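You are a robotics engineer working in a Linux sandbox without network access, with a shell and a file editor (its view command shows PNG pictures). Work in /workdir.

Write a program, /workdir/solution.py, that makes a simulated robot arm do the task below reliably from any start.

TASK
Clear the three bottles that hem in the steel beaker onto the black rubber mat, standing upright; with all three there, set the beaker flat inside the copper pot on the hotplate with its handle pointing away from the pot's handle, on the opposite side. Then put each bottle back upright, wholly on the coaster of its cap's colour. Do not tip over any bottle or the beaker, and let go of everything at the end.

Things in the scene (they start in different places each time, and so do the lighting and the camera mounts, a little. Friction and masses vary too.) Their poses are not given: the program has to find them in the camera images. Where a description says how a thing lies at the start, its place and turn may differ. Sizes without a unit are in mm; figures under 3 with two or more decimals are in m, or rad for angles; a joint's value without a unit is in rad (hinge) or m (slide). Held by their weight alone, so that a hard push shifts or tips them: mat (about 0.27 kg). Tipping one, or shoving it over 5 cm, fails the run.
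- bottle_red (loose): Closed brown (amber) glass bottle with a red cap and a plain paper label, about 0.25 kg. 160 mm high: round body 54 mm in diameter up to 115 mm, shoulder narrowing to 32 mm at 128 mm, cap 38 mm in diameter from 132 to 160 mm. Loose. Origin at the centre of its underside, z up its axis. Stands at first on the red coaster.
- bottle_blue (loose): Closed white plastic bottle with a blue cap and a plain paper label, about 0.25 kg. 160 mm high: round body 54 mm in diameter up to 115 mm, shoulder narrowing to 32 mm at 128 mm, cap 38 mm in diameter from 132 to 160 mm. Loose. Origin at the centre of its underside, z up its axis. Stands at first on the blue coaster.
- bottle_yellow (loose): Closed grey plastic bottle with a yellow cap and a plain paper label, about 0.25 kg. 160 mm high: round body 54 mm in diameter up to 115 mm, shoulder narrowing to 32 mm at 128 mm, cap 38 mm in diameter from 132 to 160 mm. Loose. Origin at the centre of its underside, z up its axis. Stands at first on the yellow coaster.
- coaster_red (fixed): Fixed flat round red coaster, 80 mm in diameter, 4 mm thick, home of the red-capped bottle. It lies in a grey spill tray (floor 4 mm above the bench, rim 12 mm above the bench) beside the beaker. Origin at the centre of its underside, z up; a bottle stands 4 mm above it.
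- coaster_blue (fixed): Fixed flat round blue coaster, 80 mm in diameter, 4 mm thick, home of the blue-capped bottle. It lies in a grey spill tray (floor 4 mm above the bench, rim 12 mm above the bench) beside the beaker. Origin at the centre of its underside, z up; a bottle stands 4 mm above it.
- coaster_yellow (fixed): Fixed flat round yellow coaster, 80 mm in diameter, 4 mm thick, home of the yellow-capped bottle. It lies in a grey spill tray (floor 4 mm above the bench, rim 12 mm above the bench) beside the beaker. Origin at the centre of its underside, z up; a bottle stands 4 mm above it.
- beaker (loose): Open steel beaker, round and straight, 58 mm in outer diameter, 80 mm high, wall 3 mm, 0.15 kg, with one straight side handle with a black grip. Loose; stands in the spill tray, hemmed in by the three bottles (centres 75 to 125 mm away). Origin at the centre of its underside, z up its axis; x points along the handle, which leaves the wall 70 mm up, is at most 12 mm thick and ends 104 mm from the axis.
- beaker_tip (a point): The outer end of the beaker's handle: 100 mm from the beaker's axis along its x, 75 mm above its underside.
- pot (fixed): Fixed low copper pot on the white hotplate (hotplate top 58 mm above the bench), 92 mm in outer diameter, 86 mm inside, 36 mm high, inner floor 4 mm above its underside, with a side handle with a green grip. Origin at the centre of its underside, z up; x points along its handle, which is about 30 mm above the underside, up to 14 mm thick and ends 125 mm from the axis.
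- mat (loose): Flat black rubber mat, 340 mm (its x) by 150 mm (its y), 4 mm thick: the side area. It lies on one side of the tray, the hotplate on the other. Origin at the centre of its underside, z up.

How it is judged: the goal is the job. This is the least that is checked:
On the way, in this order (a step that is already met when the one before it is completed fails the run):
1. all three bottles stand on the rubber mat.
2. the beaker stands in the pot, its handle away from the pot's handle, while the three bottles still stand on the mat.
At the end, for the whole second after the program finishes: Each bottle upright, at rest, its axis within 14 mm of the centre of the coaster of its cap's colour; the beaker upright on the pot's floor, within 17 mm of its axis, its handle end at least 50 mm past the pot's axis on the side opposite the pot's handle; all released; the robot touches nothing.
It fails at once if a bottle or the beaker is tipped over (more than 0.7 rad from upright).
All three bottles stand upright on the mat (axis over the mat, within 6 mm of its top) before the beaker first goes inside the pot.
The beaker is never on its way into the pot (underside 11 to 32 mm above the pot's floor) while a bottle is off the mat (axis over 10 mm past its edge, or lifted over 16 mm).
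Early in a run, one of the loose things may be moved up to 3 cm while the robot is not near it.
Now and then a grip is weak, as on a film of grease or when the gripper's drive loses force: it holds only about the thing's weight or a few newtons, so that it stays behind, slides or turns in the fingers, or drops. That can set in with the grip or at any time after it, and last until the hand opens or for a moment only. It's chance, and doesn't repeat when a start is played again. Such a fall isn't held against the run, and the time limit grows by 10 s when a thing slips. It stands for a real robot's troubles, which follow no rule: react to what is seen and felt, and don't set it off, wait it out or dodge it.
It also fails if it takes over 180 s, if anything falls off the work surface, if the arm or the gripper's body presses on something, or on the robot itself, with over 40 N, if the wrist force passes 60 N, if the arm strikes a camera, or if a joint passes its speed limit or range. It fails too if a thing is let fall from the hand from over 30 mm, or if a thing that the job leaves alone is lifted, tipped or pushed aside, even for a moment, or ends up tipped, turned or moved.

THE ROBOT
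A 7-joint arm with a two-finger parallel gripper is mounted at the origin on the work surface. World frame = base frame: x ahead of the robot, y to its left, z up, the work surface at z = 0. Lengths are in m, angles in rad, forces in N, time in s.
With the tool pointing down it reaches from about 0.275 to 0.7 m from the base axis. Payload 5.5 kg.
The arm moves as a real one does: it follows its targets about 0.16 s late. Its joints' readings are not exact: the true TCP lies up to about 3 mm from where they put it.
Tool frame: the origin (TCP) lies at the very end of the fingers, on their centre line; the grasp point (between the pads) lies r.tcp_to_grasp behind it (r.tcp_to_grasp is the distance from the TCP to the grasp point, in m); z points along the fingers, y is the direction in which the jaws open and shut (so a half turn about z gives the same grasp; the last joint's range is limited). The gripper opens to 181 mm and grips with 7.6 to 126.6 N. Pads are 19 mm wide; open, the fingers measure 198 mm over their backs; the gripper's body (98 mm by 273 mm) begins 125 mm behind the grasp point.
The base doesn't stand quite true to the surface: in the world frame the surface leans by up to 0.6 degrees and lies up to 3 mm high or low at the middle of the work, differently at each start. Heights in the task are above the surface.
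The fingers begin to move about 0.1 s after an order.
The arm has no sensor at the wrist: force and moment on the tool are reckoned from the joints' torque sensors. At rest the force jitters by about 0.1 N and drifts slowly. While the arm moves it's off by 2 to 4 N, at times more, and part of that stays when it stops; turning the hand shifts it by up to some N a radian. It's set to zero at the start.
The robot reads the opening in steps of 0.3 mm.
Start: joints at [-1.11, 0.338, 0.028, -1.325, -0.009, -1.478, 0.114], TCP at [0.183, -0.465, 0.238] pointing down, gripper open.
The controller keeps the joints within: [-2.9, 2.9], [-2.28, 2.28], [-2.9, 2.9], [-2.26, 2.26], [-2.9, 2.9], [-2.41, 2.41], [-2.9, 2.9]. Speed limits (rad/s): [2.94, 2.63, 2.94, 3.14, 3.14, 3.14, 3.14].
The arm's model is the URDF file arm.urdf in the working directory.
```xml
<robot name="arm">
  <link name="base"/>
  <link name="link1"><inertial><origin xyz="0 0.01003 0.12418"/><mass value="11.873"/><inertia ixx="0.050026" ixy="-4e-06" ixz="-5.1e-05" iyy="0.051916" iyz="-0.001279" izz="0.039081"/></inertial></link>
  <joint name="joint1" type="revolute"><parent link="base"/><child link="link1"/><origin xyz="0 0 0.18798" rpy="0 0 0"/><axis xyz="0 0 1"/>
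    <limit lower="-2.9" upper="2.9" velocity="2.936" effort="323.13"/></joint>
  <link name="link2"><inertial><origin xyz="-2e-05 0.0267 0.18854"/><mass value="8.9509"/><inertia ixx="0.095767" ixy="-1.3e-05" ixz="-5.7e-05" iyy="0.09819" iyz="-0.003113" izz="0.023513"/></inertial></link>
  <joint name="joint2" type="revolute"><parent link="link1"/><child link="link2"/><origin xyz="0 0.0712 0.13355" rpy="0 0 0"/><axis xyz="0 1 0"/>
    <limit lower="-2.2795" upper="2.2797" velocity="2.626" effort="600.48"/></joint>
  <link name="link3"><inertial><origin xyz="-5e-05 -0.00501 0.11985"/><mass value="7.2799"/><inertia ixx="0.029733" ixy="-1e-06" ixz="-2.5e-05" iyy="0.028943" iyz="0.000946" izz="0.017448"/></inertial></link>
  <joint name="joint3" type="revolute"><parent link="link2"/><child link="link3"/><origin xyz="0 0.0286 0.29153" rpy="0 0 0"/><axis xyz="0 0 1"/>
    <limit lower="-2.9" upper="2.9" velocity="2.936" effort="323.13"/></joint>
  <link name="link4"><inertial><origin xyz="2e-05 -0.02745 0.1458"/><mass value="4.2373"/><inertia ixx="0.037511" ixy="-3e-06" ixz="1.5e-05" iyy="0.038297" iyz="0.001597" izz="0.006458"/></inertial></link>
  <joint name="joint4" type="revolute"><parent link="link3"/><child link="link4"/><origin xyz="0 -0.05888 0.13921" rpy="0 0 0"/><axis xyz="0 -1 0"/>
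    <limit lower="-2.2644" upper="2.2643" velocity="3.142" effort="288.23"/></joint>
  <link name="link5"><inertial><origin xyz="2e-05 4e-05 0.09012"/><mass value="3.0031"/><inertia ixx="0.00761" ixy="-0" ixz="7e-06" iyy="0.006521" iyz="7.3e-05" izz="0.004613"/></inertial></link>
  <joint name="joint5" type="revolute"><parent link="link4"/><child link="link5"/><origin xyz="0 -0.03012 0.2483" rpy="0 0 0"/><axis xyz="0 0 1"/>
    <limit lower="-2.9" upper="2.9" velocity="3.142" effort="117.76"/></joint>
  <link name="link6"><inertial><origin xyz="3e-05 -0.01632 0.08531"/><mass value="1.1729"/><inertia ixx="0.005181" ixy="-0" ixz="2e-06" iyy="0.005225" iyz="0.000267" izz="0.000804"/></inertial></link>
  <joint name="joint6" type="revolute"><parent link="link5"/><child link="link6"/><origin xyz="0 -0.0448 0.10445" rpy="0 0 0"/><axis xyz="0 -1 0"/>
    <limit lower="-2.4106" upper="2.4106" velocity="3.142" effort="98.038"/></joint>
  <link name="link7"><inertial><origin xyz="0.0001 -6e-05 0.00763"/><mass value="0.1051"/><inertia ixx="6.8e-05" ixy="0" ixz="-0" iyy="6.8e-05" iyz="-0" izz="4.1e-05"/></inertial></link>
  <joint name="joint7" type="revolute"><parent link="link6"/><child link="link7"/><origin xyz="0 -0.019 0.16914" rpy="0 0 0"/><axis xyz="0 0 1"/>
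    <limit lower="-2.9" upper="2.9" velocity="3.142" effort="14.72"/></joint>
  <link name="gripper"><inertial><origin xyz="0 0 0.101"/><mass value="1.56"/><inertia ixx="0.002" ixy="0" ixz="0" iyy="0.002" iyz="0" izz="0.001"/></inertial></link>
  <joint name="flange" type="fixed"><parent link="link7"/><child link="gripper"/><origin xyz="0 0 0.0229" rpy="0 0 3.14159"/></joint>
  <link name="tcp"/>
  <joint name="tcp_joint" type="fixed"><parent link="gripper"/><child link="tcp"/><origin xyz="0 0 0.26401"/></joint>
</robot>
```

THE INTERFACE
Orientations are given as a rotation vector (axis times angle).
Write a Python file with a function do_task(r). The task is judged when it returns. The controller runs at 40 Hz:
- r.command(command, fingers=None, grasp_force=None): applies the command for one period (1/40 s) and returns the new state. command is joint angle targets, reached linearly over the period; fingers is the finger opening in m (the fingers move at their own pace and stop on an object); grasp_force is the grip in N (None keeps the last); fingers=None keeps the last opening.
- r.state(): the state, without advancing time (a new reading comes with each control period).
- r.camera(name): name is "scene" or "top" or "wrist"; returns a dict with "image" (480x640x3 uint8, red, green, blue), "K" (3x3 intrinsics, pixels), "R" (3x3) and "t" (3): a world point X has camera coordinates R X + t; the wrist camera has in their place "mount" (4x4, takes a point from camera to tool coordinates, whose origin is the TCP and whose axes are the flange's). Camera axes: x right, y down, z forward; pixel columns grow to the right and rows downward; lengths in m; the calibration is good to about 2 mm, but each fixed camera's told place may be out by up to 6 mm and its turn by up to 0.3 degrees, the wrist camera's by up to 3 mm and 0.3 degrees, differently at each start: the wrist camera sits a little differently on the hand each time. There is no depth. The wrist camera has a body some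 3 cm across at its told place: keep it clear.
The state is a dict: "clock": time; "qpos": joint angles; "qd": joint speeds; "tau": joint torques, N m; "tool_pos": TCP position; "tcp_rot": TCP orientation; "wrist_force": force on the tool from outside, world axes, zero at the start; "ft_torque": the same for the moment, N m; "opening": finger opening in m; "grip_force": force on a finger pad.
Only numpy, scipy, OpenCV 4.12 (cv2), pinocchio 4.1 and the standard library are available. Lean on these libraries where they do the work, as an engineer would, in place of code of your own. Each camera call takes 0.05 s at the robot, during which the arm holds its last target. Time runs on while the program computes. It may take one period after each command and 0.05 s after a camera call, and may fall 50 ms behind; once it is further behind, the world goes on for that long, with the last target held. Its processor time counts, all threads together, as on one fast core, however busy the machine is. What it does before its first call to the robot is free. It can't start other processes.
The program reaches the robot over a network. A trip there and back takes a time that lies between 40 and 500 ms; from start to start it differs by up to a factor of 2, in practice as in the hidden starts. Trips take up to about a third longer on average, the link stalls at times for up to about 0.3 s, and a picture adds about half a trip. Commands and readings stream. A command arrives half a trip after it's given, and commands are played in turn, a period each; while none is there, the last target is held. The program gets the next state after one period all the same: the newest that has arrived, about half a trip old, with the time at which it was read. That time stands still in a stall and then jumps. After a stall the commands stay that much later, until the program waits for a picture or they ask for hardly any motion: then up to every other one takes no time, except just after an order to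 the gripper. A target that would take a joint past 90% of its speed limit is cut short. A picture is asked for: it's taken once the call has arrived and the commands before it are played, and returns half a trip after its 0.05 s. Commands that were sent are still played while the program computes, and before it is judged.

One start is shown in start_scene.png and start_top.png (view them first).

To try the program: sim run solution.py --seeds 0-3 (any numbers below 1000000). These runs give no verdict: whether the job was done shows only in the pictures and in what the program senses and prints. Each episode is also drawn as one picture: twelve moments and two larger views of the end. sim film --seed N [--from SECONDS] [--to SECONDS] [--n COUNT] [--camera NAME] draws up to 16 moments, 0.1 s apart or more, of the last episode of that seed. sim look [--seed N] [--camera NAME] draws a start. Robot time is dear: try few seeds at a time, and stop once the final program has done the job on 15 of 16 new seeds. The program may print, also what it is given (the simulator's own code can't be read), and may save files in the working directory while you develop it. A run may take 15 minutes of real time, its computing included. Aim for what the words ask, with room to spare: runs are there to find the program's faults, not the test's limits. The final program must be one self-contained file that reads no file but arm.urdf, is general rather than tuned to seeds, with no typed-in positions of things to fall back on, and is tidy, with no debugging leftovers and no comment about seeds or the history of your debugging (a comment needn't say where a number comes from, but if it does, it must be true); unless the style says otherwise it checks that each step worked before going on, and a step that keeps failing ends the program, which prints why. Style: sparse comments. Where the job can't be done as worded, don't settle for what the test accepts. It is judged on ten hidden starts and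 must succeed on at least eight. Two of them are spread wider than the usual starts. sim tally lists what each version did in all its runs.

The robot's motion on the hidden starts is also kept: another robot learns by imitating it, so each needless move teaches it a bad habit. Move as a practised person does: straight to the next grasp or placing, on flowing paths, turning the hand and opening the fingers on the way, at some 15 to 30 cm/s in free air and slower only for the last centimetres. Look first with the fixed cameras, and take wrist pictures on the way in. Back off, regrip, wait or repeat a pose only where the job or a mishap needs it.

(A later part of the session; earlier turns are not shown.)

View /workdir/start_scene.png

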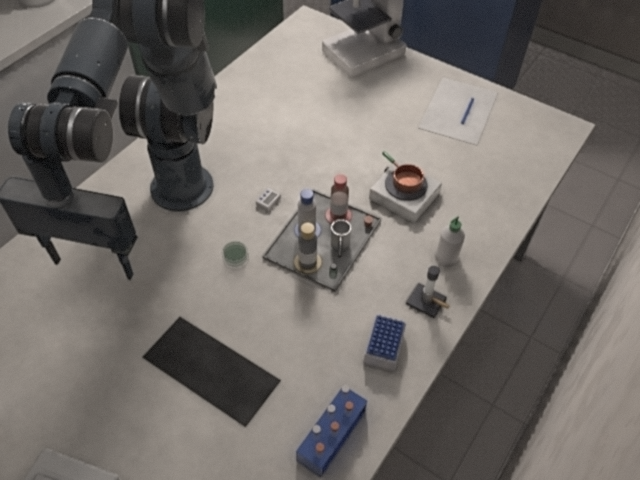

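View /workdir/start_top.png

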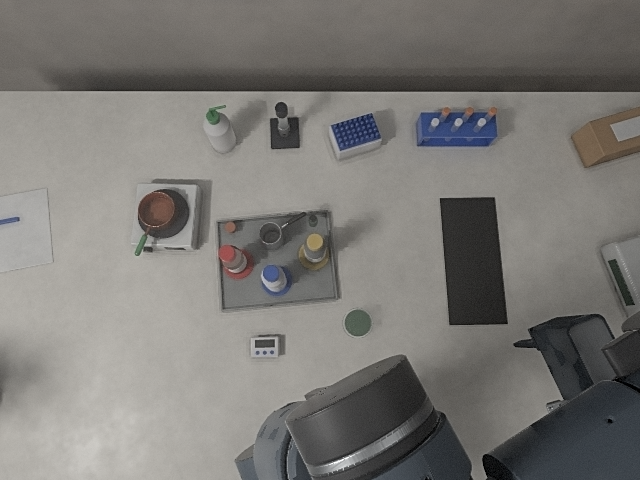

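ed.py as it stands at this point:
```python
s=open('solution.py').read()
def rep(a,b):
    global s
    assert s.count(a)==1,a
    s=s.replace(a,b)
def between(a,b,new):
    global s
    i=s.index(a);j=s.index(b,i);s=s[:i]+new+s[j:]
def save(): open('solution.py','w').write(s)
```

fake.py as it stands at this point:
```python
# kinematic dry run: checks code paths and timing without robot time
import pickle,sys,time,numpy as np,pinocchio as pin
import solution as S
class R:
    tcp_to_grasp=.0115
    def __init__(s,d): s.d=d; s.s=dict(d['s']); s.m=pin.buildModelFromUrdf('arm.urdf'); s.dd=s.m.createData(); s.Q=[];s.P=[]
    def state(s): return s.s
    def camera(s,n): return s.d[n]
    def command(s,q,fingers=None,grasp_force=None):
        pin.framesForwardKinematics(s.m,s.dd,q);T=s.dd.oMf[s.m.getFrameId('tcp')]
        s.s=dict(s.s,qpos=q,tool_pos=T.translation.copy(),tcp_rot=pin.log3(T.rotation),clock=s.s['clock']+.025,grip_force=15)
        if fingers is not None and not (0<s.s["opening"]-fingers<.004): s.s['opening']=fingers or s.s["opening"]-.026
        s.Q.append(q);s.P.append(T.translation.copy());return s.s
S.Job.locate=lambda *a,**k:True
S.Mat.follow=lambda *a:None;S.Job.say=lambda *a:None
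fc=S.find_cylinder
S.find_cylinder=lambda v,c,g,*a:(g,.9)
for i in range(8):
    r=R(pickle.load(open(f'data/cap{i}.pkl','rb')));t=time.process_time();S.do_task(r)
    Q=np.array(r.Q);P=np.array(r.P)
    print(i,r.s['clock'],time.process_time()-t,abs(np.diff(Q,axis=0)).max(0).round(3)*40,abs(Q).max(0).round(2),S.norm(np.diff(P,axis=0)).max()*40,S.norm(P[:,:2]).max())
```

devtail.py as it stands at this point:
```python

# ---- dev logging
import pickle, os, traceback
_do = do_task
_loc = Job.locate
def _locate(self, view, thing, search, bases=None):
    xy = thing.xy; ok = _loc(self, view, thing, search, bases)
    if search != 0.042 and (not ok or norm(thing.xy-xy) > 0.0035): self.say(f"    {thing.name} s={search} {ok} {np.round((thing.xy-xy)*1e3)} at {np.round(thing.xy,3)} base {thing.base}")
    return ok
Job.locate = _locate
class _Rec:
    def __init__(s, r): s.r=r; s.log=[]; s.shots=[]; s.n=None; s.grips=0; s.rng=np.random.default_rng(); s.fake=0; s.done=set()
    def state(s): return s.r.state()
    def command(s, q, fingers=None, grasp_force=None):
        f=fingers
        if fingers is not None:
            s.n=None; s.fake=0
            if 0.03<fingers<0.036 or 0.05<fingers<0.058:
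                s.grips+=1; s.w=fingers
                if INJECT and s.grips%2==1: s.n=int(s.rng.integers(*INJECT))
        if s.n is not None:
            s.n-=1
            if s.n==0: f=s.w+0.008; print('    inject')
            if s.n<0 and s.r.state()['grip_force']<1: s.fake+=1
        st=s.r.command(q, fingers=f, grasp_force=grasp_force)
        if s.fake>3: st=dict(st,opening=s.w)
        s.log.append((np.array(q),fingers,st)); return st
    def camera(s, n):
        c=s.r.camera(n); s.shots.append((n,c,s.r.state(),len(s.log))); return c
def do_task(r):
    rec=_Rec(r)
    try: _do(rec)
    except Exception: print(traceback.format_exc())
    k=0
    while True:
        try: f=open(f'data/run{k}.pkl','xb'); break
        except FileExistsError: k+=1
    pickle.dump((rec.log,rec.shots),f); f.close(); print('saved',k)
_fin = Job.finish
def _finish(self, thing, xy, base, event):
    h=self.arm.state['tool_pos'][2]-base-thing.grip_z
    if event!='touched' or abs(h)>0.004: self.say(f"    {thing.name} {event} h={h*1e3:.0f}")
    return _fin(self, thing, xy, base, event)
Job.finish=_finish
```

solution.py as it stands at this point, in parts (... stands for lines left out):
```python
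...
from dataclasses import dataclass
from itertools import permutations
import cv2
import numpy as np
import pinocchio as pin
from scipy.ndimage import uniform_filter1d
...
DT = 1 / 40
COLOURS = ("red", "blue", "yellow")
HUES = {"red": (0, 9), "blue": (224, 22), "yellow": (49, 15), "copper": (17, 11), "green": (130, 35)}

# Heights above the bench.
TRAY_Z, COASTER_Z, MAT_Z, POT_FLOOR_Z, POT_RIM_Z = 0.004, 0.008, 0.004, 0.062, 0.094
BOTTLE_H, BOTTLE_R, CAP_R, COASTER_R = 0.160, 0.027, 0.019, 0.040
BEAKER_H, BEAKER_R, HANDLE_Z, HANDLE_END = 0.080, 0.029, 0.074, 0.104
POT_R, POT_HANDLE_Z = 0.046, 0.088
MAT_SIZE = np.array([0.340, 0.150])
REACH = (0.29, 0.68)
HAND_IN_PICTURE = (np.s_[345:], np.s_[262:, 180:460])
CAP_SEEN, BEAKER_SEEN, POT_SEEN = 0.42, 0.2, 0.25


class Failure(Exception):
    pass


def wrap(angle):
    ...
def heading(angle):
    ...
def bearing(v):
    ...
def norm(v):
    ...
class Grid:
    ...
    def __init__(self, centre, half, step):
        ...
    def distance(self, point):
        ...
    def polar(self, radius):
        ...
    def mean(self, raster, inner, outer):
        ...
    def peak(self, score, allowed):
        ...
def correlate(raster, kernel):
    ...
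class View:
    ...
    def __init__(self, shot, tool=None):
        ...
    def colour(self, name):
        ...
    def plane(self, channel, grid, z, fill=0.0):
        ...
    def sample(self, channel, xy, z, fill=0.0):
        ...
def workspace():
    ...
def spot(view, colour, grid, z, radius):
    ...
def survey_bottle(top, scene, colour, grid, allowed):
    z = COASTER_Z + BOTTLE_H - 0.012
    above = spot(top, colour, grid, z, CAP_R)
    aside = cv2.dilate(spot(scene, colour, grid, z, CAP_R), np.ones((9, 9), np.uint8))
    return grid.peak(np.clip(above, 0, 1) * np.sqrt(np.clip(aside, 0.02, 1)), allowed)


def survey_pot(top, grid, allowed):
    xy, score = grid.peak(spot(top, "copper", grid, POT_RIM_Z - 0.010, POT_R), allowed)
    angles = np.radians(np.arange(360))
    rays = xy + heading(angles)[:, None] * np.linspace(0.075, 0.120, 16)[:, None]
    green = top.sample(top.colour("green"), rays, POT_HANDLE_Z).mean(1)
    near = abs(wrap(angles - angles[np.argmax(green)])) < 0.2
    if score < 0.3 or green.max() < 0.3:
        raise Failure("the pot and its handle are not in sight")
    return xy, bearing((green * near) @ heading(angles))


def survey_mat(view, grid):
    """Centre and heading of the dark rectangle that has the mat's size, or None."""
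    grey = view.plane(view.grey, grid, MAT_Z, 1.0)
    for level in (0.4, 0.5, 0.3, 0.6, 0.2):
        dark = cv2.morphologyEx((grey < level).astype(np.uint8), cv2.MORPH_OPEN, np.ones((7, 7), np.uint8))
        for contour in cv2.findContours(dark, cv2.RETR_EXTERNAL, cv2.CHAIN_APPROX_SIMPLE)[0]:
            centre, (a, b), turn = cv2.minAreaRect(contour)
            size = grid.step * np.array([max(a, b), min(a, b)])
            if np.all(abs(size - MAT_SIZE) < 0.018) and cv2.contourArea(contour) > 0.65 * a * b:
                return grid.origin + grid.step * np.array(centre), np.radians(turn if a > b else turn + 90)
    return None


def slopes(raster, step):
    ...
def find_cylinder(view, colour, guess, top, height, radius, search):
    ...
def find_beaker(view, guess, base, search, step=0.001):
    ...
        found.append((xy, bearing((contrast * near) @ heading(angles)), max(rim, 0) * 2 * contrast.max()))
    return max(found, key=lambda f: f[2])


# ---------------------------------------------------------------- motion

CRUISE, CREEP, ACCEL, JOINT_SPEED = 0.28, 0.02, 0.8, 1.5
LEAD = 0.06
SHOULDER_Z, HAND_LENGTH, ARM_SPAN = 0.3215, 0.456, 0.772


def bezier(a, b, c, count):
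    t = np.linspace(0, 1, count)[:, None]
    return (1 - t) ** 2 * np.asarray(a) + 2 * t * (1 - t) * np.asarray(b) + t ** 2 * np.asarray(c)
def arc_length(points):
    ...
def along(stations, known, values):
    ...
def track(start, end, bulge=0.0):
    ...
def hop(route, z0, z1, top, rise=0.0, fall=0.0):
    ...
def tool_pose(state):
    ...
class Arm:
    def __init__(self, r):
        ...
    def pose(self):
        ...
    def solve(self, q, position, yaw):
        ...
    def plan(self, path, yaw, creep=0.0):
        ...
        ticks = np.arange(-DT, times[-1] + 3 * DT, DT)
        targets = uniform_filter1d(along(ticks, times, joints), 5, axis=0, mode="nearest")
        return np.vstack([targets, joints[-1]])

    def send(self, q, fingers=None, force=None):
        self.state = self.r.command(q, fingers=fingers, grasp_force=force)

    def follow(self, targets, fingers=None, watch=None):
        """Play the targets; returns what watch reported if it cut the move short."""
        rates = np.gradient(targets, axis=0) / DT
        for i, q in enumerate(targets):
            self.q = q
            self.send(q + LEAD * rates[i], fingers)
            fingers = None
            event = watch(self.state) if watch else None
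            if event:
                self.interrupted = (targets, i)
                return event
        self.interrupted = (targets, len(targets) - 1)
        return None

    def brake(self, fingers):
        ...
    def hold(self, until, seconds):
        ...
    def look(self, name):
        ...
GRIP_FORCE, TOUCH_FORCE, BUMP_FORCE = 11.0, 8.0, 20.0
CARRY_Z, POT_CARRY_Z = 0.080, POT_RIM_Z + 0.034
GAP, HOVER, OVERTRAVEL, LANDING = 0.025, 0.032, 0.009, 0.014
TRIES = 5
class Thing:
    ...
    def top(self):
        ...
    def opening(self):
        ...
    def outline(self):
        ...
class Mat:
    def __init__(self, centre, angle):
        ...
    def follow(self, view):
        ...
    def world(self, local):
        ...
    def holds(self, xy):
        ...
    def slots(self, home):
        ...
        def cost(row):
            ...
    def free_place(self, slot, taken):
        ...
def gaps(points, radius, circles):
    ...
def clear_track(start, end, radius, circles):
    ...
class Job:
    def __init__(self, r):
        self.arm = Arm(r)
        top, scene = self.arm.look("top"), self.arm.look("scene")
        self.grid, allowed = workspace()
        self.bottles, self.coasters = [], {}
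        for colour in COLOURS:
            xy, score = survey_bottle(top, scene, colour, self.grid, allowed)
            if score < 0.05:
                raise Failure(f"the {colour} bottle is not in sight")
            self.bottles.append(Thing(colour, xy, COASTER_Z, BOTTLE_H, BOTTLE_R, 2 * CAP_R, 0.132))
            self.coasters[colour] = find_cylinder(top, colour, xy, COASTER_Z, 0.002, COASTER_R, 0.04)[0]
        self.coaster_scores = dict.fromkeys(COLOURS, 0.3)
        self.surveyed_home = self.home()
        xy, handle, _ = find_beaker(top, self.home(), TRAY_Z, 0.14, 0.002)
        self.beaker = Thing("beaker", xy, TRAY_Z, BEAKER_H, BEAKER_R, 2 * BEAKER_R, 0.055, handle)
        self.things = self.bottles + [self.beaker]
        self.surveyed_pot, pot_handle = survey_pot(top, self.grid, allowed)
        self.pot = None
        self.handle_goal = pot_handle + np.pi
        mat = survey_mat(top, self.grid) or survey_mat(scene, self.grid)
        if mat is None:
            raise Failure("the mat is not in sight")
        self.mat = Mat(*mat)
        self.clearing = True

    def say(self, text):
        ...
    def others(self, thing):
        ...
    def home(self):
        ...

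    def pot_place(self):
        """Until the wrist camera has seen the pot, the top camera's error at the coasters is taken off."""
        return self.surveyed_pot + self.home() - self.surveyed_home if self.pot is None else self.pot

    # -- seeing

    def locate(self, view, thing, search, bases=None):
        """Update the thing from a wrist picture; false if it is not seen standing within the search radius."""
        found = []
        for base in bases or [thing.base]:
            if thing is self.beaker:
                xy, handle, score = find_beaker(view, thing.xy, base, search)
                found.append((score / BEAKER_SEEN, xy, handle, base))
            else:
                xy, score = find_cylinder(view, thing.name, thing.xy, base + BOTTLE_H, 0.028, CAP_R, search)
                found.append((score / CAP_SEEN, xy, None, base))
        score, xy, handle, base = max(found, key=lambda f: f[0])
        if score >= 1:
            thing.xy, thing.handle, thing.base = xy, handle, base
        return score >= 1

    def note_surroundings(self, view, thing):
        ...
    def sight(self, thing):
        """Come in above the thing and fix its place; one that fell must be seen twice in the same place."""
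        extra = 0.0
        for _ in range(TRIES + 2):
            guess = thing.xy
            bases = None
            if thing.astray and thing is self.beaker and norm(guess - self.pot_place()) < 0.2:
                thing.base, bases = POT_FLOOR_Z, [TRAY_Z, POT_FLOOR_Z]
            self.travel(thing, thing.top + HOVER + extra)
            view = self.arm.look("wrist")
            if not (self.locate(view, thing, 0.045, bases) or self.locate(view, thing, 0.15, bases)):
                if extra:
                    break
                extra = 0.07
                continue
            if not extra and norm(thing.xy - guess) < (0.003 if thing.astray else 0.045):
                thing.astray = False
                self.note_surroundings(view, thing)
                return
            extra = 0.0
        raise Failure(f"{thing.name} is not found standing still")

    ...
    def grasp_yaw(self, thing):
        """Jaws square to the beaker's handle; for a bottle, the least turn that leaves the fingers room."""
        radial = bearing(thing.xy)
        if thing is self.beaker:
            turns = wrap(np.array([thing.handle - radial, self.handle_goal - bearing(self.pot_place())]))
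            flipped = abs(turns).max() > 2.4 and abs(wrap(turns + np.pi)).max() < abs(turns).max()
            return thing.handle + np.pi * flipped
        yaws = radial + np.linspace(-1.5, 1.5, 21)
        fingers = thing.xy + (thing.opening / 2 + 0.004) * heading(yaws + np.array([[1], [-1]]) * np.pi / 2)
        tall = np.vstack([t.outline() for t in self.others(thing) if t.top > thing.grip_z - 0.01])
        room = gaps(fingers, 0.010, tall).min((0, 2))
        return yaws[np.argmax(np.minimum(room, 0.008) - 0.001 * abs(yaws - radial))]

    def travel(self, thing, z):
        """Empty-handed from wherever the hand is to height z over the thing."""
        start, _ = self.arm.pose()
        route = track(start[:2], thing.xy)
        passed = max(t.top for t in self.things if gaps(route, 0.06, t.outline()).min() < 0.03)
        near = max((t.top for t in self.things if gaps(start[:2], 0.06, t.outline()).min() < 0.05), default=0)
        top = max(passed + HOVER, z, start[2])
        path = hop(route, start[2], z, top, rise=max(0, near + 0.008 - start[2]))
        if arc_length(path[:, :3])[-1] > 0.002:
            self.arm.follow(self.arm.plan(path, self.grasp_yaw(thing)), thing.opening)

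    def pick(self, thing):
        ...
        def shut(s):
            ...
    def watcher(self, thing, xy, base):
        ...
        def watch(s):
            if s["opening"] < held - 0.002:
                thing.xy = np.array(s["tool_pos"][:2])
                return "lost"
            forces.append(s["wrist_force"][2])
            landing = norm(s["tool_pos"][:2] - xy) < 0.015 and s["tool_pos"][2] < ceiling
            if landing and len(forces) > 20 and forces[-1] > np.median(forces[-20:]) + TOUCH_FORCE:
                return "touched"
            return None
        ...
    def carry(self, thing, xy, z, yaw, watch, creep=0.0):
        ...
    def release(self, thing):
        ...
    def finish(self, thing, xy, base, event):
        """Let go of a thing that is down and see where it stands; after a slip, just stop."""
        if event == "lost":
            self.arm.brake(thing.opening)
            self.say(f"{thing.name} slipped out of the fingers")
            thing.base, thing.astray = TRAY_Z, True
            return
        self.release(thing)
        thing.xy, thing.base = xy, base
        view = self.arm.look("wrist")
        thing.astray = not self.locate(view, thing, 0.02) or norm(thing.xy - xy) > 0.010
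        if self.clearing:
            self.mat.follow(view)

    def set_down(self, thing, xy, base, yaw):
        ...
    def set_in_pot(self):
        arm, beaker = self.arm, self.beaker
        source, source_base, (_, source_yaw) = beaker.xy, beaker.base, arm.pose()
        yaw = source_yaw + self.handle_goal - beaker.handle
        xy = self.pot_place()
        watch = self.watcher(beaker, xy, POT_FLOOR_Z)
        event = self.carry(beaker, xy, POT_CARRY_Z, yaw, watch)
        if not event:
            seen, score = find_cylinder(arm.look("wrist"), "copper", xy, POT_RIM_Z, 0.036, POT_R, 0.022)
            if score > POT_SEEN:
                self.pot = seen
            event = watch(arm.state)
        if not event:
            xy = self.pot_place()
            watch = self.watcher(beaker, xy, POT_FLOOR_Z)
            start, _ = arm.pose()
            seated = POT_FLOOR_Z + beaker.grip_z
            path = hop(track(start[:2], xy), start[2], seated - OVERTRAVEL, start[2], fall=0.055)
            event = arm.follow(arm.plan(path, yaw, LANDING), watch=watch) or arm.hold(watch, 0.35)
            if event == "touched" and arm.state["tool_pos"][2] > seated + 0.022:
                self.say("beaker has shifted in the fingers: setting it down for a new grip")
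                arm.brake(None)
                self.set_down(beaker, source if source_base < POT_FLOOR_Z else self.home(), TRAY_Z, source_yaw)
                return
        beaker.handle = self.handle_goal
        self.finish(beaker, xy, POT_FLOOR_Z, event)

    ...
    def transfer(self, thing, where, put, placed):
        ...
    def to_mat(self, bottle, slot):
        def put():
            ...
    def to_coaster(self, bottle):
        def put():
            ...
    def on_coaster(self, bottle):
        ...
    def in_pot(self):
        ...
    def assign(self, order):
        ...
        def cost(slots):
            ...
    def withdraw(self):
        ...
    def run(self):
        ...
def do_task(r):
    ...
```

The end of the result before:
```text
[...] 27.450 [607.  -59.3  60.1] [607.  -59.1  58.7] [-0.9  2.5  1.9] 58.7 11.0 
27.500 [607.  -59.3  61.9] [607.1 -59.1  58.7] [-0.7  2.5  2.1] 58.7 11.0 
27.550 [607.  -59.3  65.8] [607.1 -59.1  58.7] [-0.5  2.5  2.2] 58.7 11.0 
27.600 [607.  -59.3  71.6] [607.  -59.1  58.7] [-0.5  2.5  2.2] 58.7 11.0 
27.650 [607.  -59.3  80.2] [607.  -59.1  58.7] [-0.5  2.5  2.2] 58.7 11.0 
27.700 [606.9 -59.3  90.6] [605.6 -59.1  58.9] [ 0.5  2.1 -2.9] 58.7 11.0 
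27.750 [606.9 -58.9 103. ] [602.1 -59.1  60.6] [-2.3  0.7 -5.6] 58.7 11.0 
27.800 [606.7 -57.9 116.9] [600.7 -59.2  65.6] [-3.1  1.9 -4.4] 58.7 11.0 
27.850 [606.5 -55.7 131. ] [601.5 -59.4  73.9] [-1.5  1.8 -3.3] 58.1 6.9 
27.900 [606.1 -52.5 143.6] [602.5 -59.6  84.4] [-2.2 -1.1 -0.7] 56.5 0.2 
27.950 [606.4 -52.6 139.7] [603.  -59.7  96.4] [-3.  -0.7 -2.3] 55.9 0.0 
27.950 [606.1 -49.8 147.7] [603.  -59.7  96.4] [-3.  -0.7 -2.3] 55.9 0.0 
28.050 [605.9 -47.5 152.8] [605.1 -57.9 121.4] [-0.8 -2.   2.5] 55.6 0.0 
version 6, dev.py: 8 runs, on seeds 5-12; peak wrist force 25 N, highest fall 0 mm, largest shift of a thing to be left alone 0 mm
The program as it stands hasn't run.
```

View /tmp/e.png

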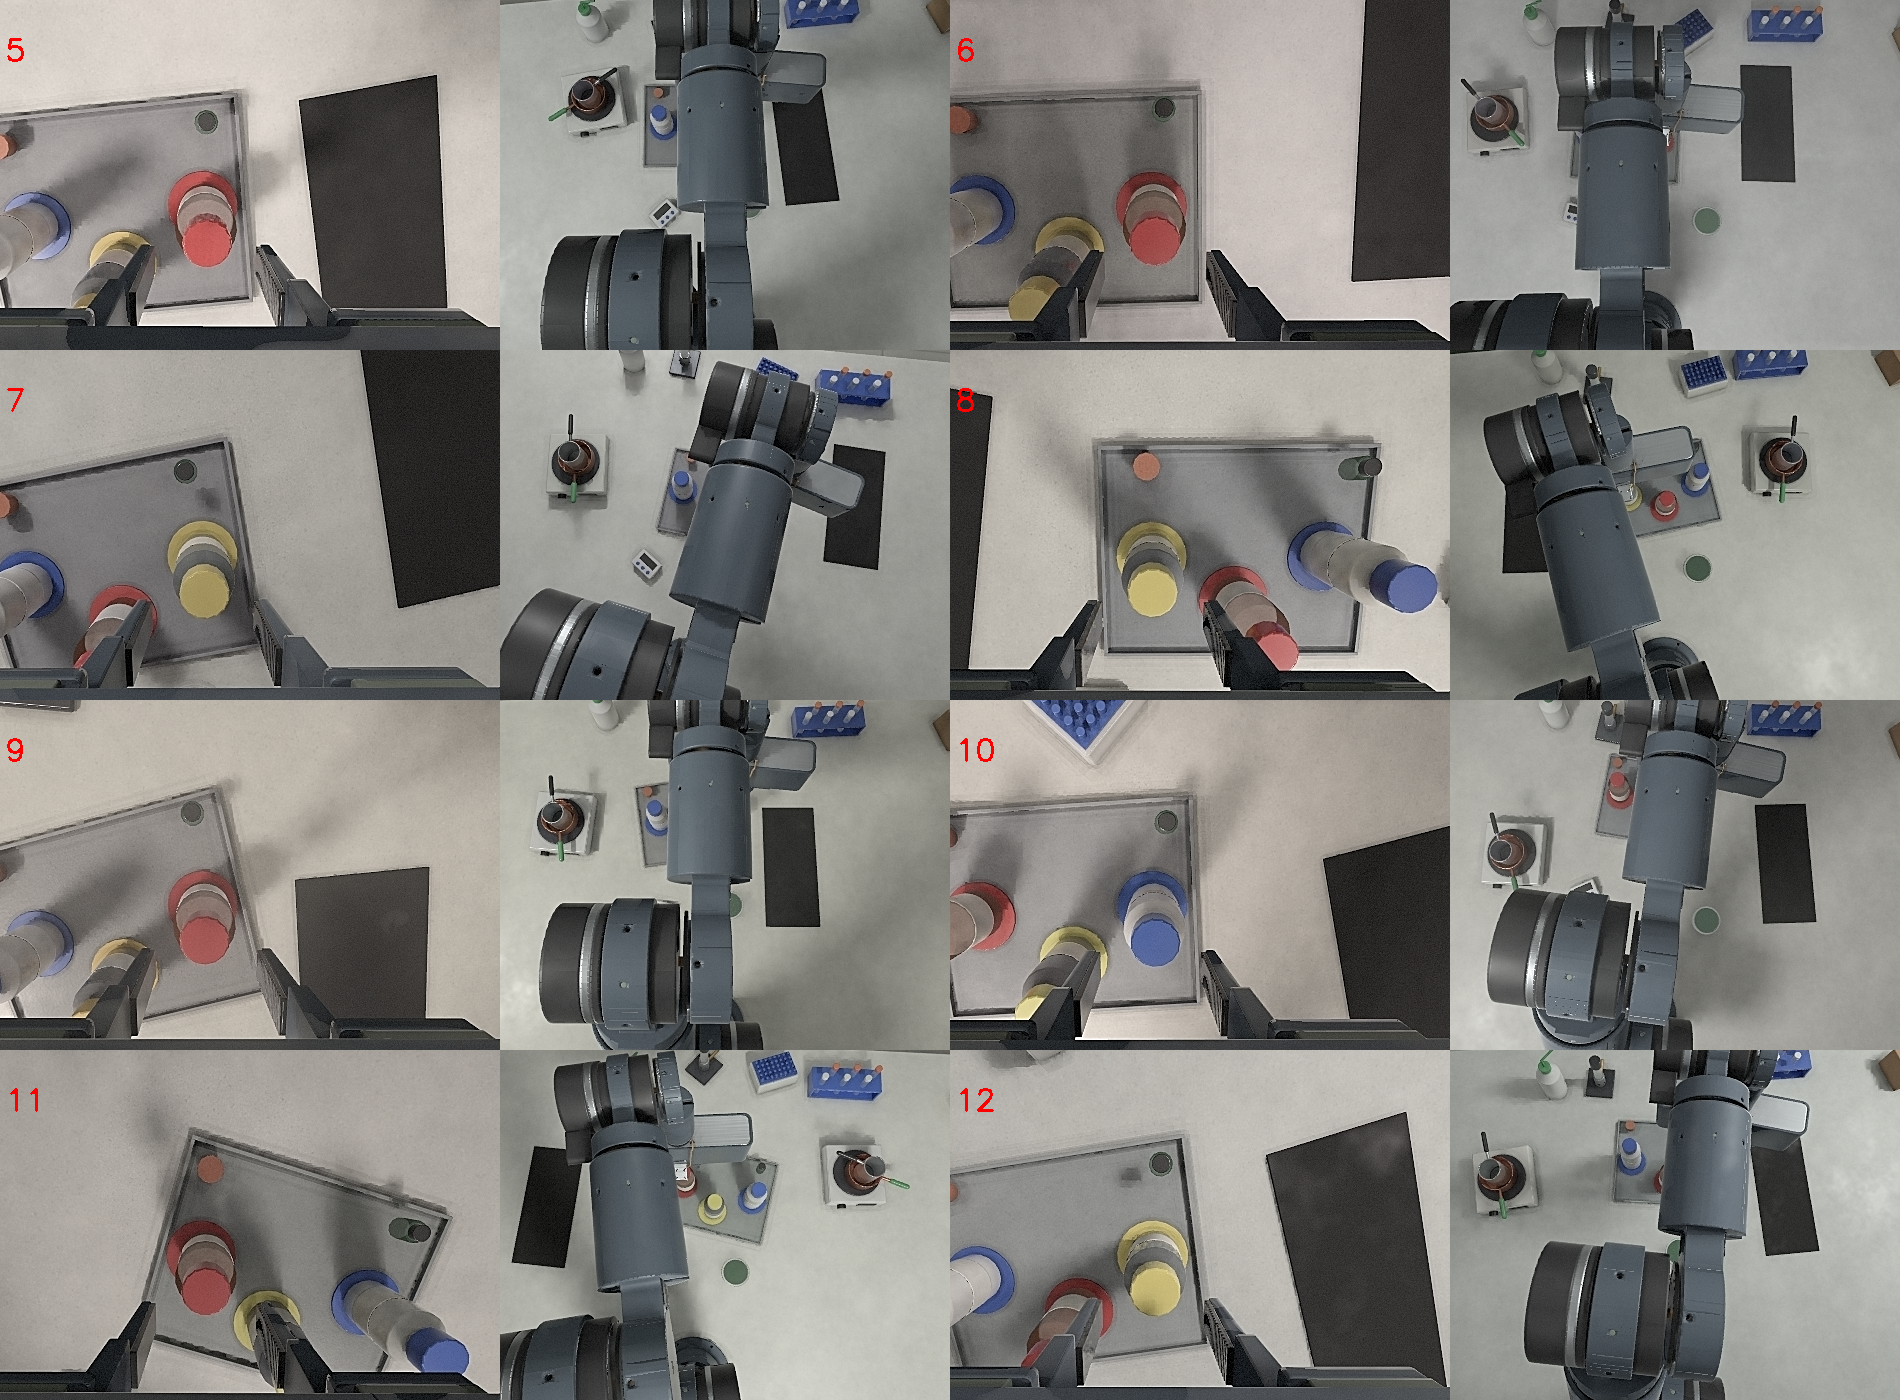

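```bash
cd /workdir; cat > t4.py <<'E'
import pickle,sys
from solution import *
np.set_printoptions(precision=2,suppress=True,linewidth=220)
g,a=workspace()
for k in map(int,sys.argv[1:]):
    log,sh=pickle.load(open(f'data/run{k}.pkl','rb'))
    top,scene=View(sh[0][1]),View(sh[1][1])
    b=[survey_bottle(top,scene,c,g,a) for c in COLOURS]
    second=[survey_bottle(top,scene,c,g,a&(g.distance(x[0])>0.05))[1] for c,x in zip(COLOURS,b)]
    pot=g.peak(spot(top,'copper',g,.084,POT_R),a)
    caps=[];bk=[];pt=[];co=np.zeros(3);M=Mat(*survey_mat(top,g));c0=M.centre;sh_=[]
    for n,c,s,i in sh:
        if n!='wrist':continue
        v=View(c,tool_pose(s));p=s['tool_pos'][:2];z=s['tool_pos'][2]
        if len(sh_)<2: M.follow(v);sh_.append(round(norm(M.centre-c0)*1e3))
        co=np.maximum(co,[find_cylinder(v,cc,x[0],.008,.002,.04,.02)[1] for cc,x in zip(COLOURS,b)])
        if s['opening']>0.07: bk.append(find_beaker(v,p,POT_FLOOR_Z if norm(p-pot[0])<.05 else TRAY_Z,.03)[2])
        elif s['grip_force']>5: pt.append(find_cylinder(v,'copper',p,POT_RIM_Z,.036,POT_R,.022)[1])
        else: caps.append(max(find_cylinder(v,cc,p,.166,.028,CAP_R,.02)[1] for cc in COLOURS))
    print(k,'surv',np.array([x[1] for x in b]),np.array(second),f'pot {pot[1]:.2f} r {norm(pot[0]):.2f} bk {find_beaker(top,np.mean([x[0] for x in b],0),TRAY_Z,.14,.002)[2]:.2f} | cap {min(caps):.2f} bk',np.array(bk),'pot',np.array(pt),'co',co,'mat',sh_)
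E
python3 t4.py 0 1 2 3 4 8 9 10 11 12 13 14 15
cat > prof.py <<'E'
import pickle,sys,numpy as np,cv2
log,sh=pickle.load(open(f'data/run{sys.argv[1]}.pkl','rb'))
t=np.array([s['clock'] for _,_,s in log]);P=np.array([s['tool_pos'] for _,_,s in log]);o=np.array([s['opening'] for _,_,s in log])
k=np.r_[True,np.diff(t)>0];t,P,o=t[k],P[k],o[k];v=np.linalg.norm(np.gradient(P,t,axis=0),axis=1)
im=np.full((1000,1800,3),255,np.uint8)
for y,c in((v,(0,0,255)),(P[:,2],(255,0,0)),(o,(0,150,0))): cv2.polylines(im,[np.c_[t/t[-1]*1800,400-y*1200].astype(np.int32)],False,c)
cv2.polylines(im,[np.c_[450-P[:,1]*850,1080-P[:,0]*850].astype(np.int32)],False,(0,0,0))
cv2.polylines(im,[np.c_[1350-P[:,1]*850,900-P[:,2]*1700].astype(np.int32)],False,(0,0,0))
cv2.imwrite('/tmp/m.png',im);print('still',np.sum(np.diff(t)[v[1:]<.01]),t[-1])
E
python3 prof.py 10
```

View /tmp/m.png

```text
0 surv [0.63 0.69 0.58] [0.05 0.18 0.05] pot 0.75 r 0.71 bk 0.62 | cap 0.77 bk [0.56 0.42] pot [0.41] co [0.82 0.57 0.81] mat [18, 17]
1 surv [0.77 0.81 0.62] [0.07 0.1  0.05] pot 0.85 r 0.64 bk 0.52 | cap 0.67 bk [0.55 0.54] pot [0.43] co [0.83 0.59 0.81] mat [25, 20]
2 surv [0.83 0.9  0.79] [0.14 0.07 0.12] pot 0.87 r 0.54 bk 0.64 | cap 0.65 bk [0.51 0.34] pot [0.4] co [0.57 0.84 0.65] mat [12, 11]
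3 surv [0.73 0.83 0.71] [0.05 0.05 0.1 ] pot 0.87 r 0.63 bk 0.44 | cap 0.67 bk [0.37 0.32] pot [0.43] co [0.57 0.82 0.62] mat [26, 22]
4 surv [0.74 0.8  0.66] [0.05 0.07 0.05] pot 0.87 r 0.55 bk 0.61 | cap 0.72 bk [0.3  0.37] pot [0.49] co [0.58 0.61 0.78] mat [35, 35]
8 surv [0.75 0.67 0.62] [0.05 0.07 0.04] pot 0.86 r 0.69 bk 0.62 | cap 0.67 bk [0.36 0.4 ] pot [0.39] co [0.84 0.84 0.65] mat [7, 21]
9 surv [0.62 0.84 0.74] [0.1  0.08 0.16] pot 0.84 r 0.64 bk 0.62 | cap 0.60 bk [0.6  0.52] pot [0.43] co [0.62 0.63 0.82] mat [5, 13]
10 surv [0.65 0.85 0.71] [0.04 0.07 0.04] pot 0.81 r 0.66 bk 0.50 | cap 0.69 bk [0.61 0.34] pot [0.44] co [0.67 0.61 0.81] mat [16, 17]
11 surv [0.77 0.87 0.71] [0.06 0.07 0.03] pot 0.77 r 0.69 bk 0.27 | cap 0.65 bk [0.48 0.41] pot [0.43] co [0.8  0.6  0.59] mat [25, 24]
12 surv [0.82 0.84 0.46] [0.06 0.09 0.04] pot 0.87 r 0.56 bk 0.42 | cap 0.65 bk [0.33 0.32] pot [0.39] co [0.59 0.81 0.55] mat [5, 20]
13 surv [0.72 0.69 0.55] [0.06 0.13 0.06] pot 0.85 r 0.69 bk 0.62 | cap 0.66 bk [0.46 0.35] pot [0.37] co [0.83 0.83 0.77] mat [18, 15]
14 surv [0.79 0.86 0.62] [0.05 0.08 0.03] pot 0.89 r 0.71 bk 0.56 | cap 0.59 bk [0.54 0.3 ] pot [0.4] co [0.83 0.7  0.53] mat [19, 27]
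15 surv [0.75 0.86 0.81] [0.05 0.07 0.06] pot 0.81 r 0.69 bk 0.51 | cap 0.78 bk [0.48 0.58 0.59 0.4 ] pot [0.43] co [0.6  0.76 0.81] mat [11, 10]
still 9.699999999999996 52.25
```

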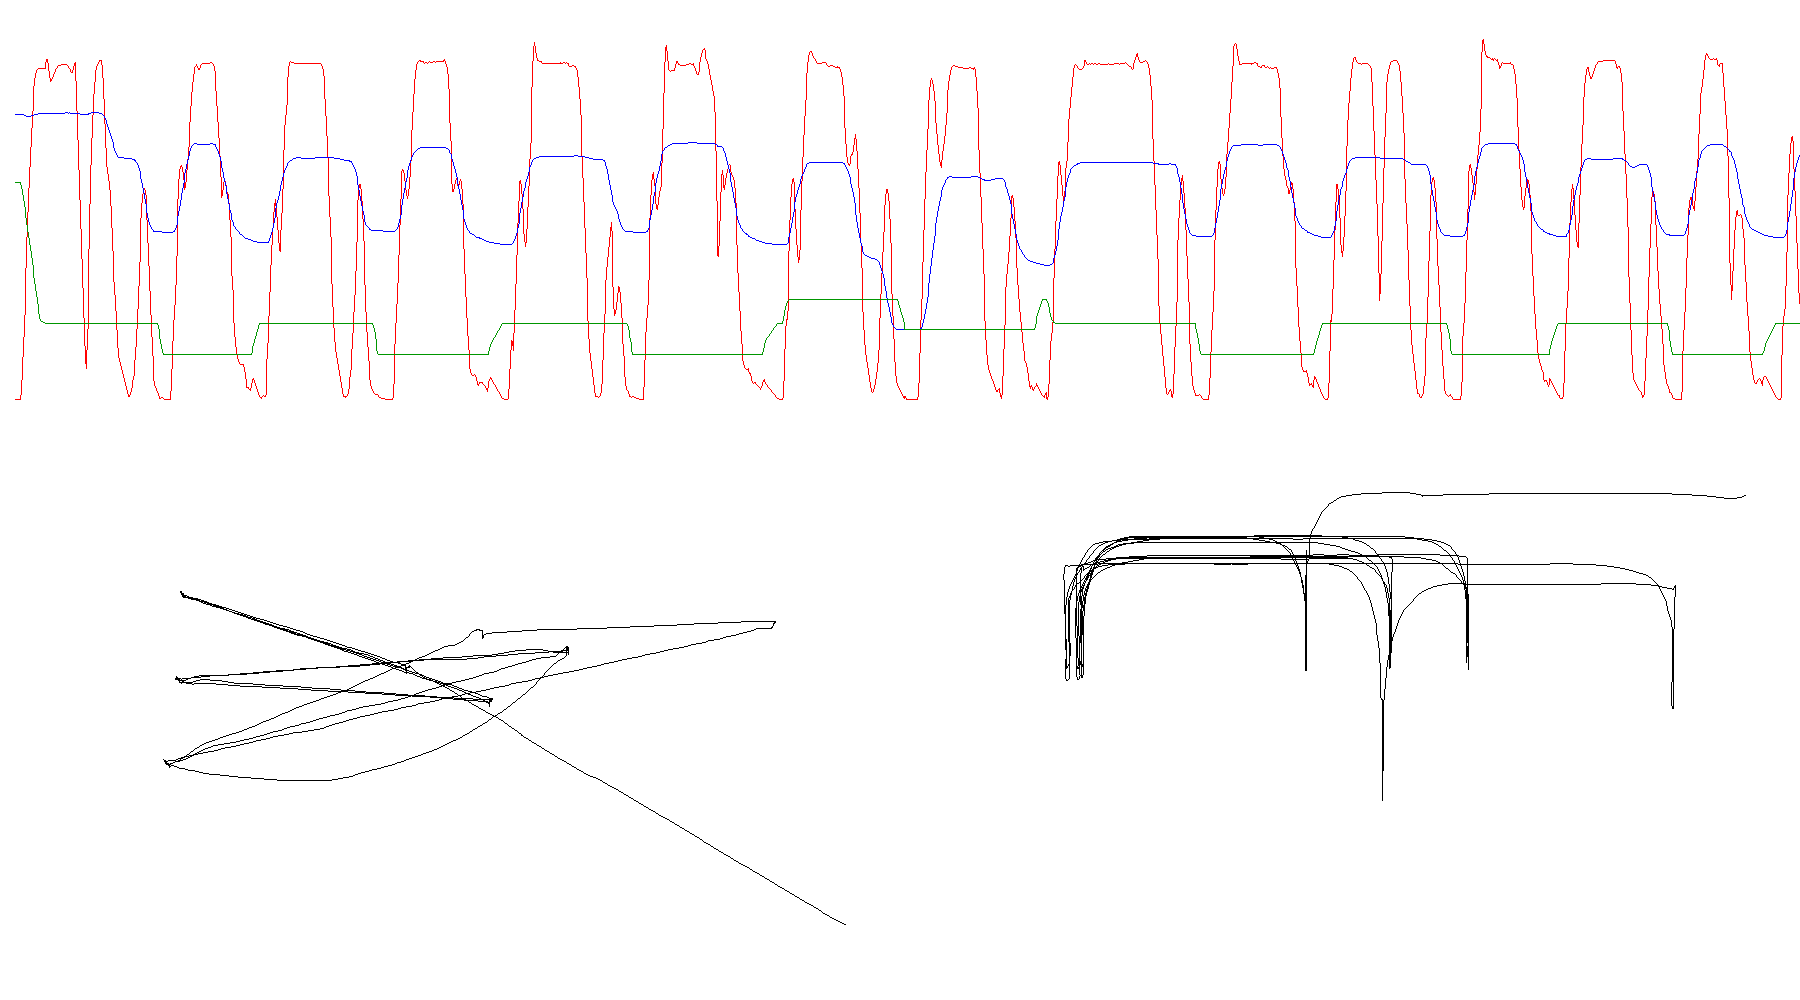

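```bash
cd /workdir; python3 - <<'E'
from ed import *
between('def survey_pot(','def survey_mat(','''def survey_pot(view, grid, allowed):
    """Axis, handle direction and score of the copper pot with its green grip."""
    xy, score = grid.peak(spot(view, "copper", grid, POT_RIM_Z - 0.015, POT_R), allowed)
    angles = np.radians(np.arange(360))
    rays = xy + heading(angles)[:, None] * np.linspace(0.075, 0.120, 16)[:, None]
    green = view.sample(view.colour("green"), rays, POT_HANDLE_Z).mean(1)
    near = abs(wrap(angles - angles[np.argmax(green)])) < 0.2
    return xy, bearing((green * near) @ heading(angles)), score * green.max()


''')
between('        xy, handle, _ = find_beaker(top','        self.beaker =','''        misfit = sum((self.grid.distance(xy) - HEMMED_IN) ** 2 for xy in self.coasters.values())
        xy, handle, _ = find_beaker(top, self.grid.peak(-misfit, allowed)[0], TRAY_Z, 0.06, 0.002)
''')
between('        self.surveyed_pot, pot_handle','        self.pot = None','''        pot = survey_pot(top, self.grid, allowed)
        if pot[2] < 0.25:
            pot = max(pot, survey_pot(scene, self.grid, allowed), key=lambda p: p[2])
        self.surveyed_pot, pot_handle, score = pot
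        if score < 0.08:
            raise Failure("the pot and its handle are not in sight")
''')
rep("REACH = (0.29, 0.68)\n","HEMMED_IN = 0.100  # Middling distance from a bottle to the beaker.\nREACH = (0.29, 0.68)\n")
between('    def follow(self, targets','        rates =','''    def follow(self, targets, watch=None, fingers=None, above=-1.0):
        """Play the targets, setting the fingers once the TCP is above the given height.

        Returns what watch reported if it cut the move short.
        """
''')
rep('''            self.send(q + LEAD * rates[i], fingers)
            fingers = None
''','''            due = self.state["tool_pos"][2] > above or i == len(targets) - 1
            self.send(q + LEAD * rates[i], fingers if due else None)
            fingers = None if due else fingers
''')
rep("self.grasp_yaw(thing)), thing.opening)","self.grasp_yaw(thing)), fingers=thing.opening, above=near)")
rep('''                thing.xy = np.array(s["tool_pos"][:2])
''','')
rep('''            self.arm.brake(thing.opening)
            self.say(f"{thing.name} slipped out of the fingers")
            thing.base, thing.astray = TRAY_Z, True
''','''            where = np.array(self.arm.state["tool_pos"][:2])
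            self.arm.brake(thing.opening)
            self.say(f"{thing.name} slipped out of the fingers")
            if norm(where - thing.xy) > 0.015:
                thing.xy, thing.base = where, TRAY_Z
            thing.astray = True
''')
rep('''        beaker.handle = self.handle_goal
        self.finish''','''        beaker.handle += arm.pose()[1] - source_yaw
        self.finish''')
rep('''        yaw = source_yaw + self.handle_goal - beaker.handle
        xy = self.pot_place()
''','''        xy = self.pot_place()
        turn = wrap(source_yaw + self.handle_goal - beaker.handle - bearing(xy))
        yaw = bearing(xy) + np.clip(turn, -WRIST_TURN, WRIST_TURN)
''')
rep("abs(turns).max() > 2.4","abs(turns).max() > WRIST_TURN - 0.2")
rep("LEAD = 0.06","LEAD = 0.06  # Seconds of the arm's lag that the targets make up for.\nWRIST_TURN = 2.65")
rep('''    def locate(self, view, thing, search, bases=None):''','''    def locate(self, view, thing, search, bases=None, needed=1.0):''')
rep('''        if score >= 1:
            thing.xy, thing.handle, thing.base = xy, handle, base
        return score >= 1''','''        if score >= needed:
            thing.xy, thing.handle, thing.base = xy, handle, base
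        return score >= needed''')
rep('''            if not (self.locate(view, thing, 0.045, bases) or self.locate(view, thing, 0.15, bases)):''','''            needed = 1.0 if thing.astray else 0.7
            if not (self.locate(view, thing, 0.045, bases, needed) or self.locate(view, thing, 0.15, bases)):''')
rep("not self.locate(view, thing, 0.02) or","not self.locate(view, thing, 0.02, needed=0.8) or")
rep("0.42, 0.2, 0.25","0.42, 0.21, 0.22")
save()
E
sed -i 's/search, bases=None):/search, bases=None, needed=1.0):/; s/search, bases)$/search, bases, needed)/' devtail.py
python3 fake.py | cut -c1-60
cat > t5.py <<'E'
import pickle,sys
from solution import *
np.set_printoptions(precision=3,suppress=True,linewidth=220)
g,a=workspace()
class R:
    def __init__(s,sh,st): s.sh=sh;s.st=st
    def state(s): return s.st
    def camera(s,n): return s.sh[0 if n=='top' else 1][1]
for k in [0,1,2,3,4,8,9,10,11,12,13,14,15]:
    log,sh=pickle.load(open(f'data/run{k}.pkl','rb'))
    J=Job(R(sh,log[0][2]));p,q=survey_pot(View(sh[0][1]),g,a),survey_pot(View(sh[1][1]),g,a)
    bx=[s['tool_pos'][:2] for _,f,s in log if f==0 and s['opening']>.07][0]
    # worst false touch before the real contact
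    F=np.array([s['wrist_force'][2] for _,_,s in log]);G=np.array([s['grip_force'] for _,_,s in log]);Z=np.array([s['tool_pos'][2] for _,_,s in log])
    e=np.array([F[i]-np.median(F[max(0,i-19):i+1]) for i in range(len(F))]);dz=np.r_[np.zeros(4),Z[4:]-Z[:-4]]
    fut=np.array([F[i:i+4].max()-F[max(0,i-19):i+1].min() for i in range(len(F))])
    m=(G>5)&(dz<-0.001)&(Z<0.17)&(fut<13)
    print(k,(J.beaker.xy-bx)*1e3,f'pot {p[2]:.2f} {q[2]:.2f} dang {wrap(p[1]-q[1]):.2f}',(p[0]-q[0])*1e3,f'false touch {e[m].max():.1f} bump {e[(G<.1)&(dz<-.002)].max():.1f}',survey_mat(View(sh[1][1]),g) is not None)
A=J.arm;q0=A.q.copy()
for z in (0.058,0.11,0.14,0.21,0.28):
    ok=[]
    for r in np.arange(0.22,0.82,0.01):
        try:
            q=q0
            for rr,zz in zip(np.linspace(0.5,r,30),np.linspace(.238,z,30)): q=A.solve(q,np.array([*(rr*heading(-1.19)),zz]),-1.19)
            ok.append(r)
        except Failure: pass
    print(z,min(ok),max(ok))
E
python3 t5.py
```

```text
done
0 47.124999999998394 0.41978525999999994 [0.72 0.84 0.   1.6
done
1 45.07499999999851 0.3302324269999999 [0.72 0.8  0.   1.4  
done
2 47.94999999999835 0.325437226 [0.76 0.48 0.   0.8  0.   0.
done
3 47.0582999999984 0.33506489799999994 [0.6  0.64 0.   1.12 
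done
4 47.53329999999837 0.332796348 [0.72 0.76 0.   1.36 0.   0.
done
5 50.058299999998226 0.35134545500000014 [0.76 0.72 0.   1.2
done
6 46.87499999999841 0.32233815399999965 [0.64 0.6  0.   1.12
done
7 49.224999999998275 0.32728268599999977 [0.76 0.88 0.   1.5
0 [1.123 1.797] pot 0.66 0.23 dang -0.03 [15. -6.] false touch 2.9 bump 4.0 True
1 [-1.402 -4.282] pot 0.80 0.48 dang -0.06 [ 3. -3.] false touch 1.9 bump 4.1 True
2 [ 5.283 -2.806] pot 0.81 0.12 dang 0.01 [ 12. -12.] false touch 3.3 bump 3.1 True
3 [-8.249 -0.797] pot 0.72 0.31 dang -0.03 [ 6. -6.] false touch 3.5 bump 4.0 True
4 [-0.382  4.448] pot 0.72 0.09 dang 0.04 [-12.  21.] false touch 2.1 bump 2.9 True
8 [-8.295 -2.851] pot 0.80 0.04 dang 0.01 [ 21. -24.] false touch 2.0 bump 3.9 True
9 [-3.481 -4.508] pot 0.76 0.01 dang -0.04 [  9. -12.] false touch 3.4 bump 3.6 True
10 [-1.946 -5.853] pot 0.76 0.23 dang -0.05 [-9. -3.] false touch 1.5 bump 4.0 True
11 [-2.636 -3.514] pot 0.57 0.05 dang 0.25 [-6. 21.] false touch 3.4 bump 3.6 True
12 [-1.387 -8.667] pot 0.55 0.01 dang -0.01 [ 3. -9.] false touch 2.1 bump 3.9 True
13 [1.562 1.408] pot 0.81 0.10 dang -0.06 [ 12. -12.] false touch 1.6 bump 3.1 True
14 [-4.522  3.816] pot 0.67 0.49 dang -0.02 [3. 3.] false touch 1.8 bump 4.5 True
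15 [-2.631  1.986] pot 0.70 0.17 dang 0.15 [-18.  27.] false touch 2.9 bump 3.8 True
0.058 0.31000000000000005 0.8100000000000005
0.11 0.26 0.8100000000000005
0.14 0.23 0.8100000000000005
0.21 0.22 0.8100000000000005
0.28 0.22 0.8100000000000005
```

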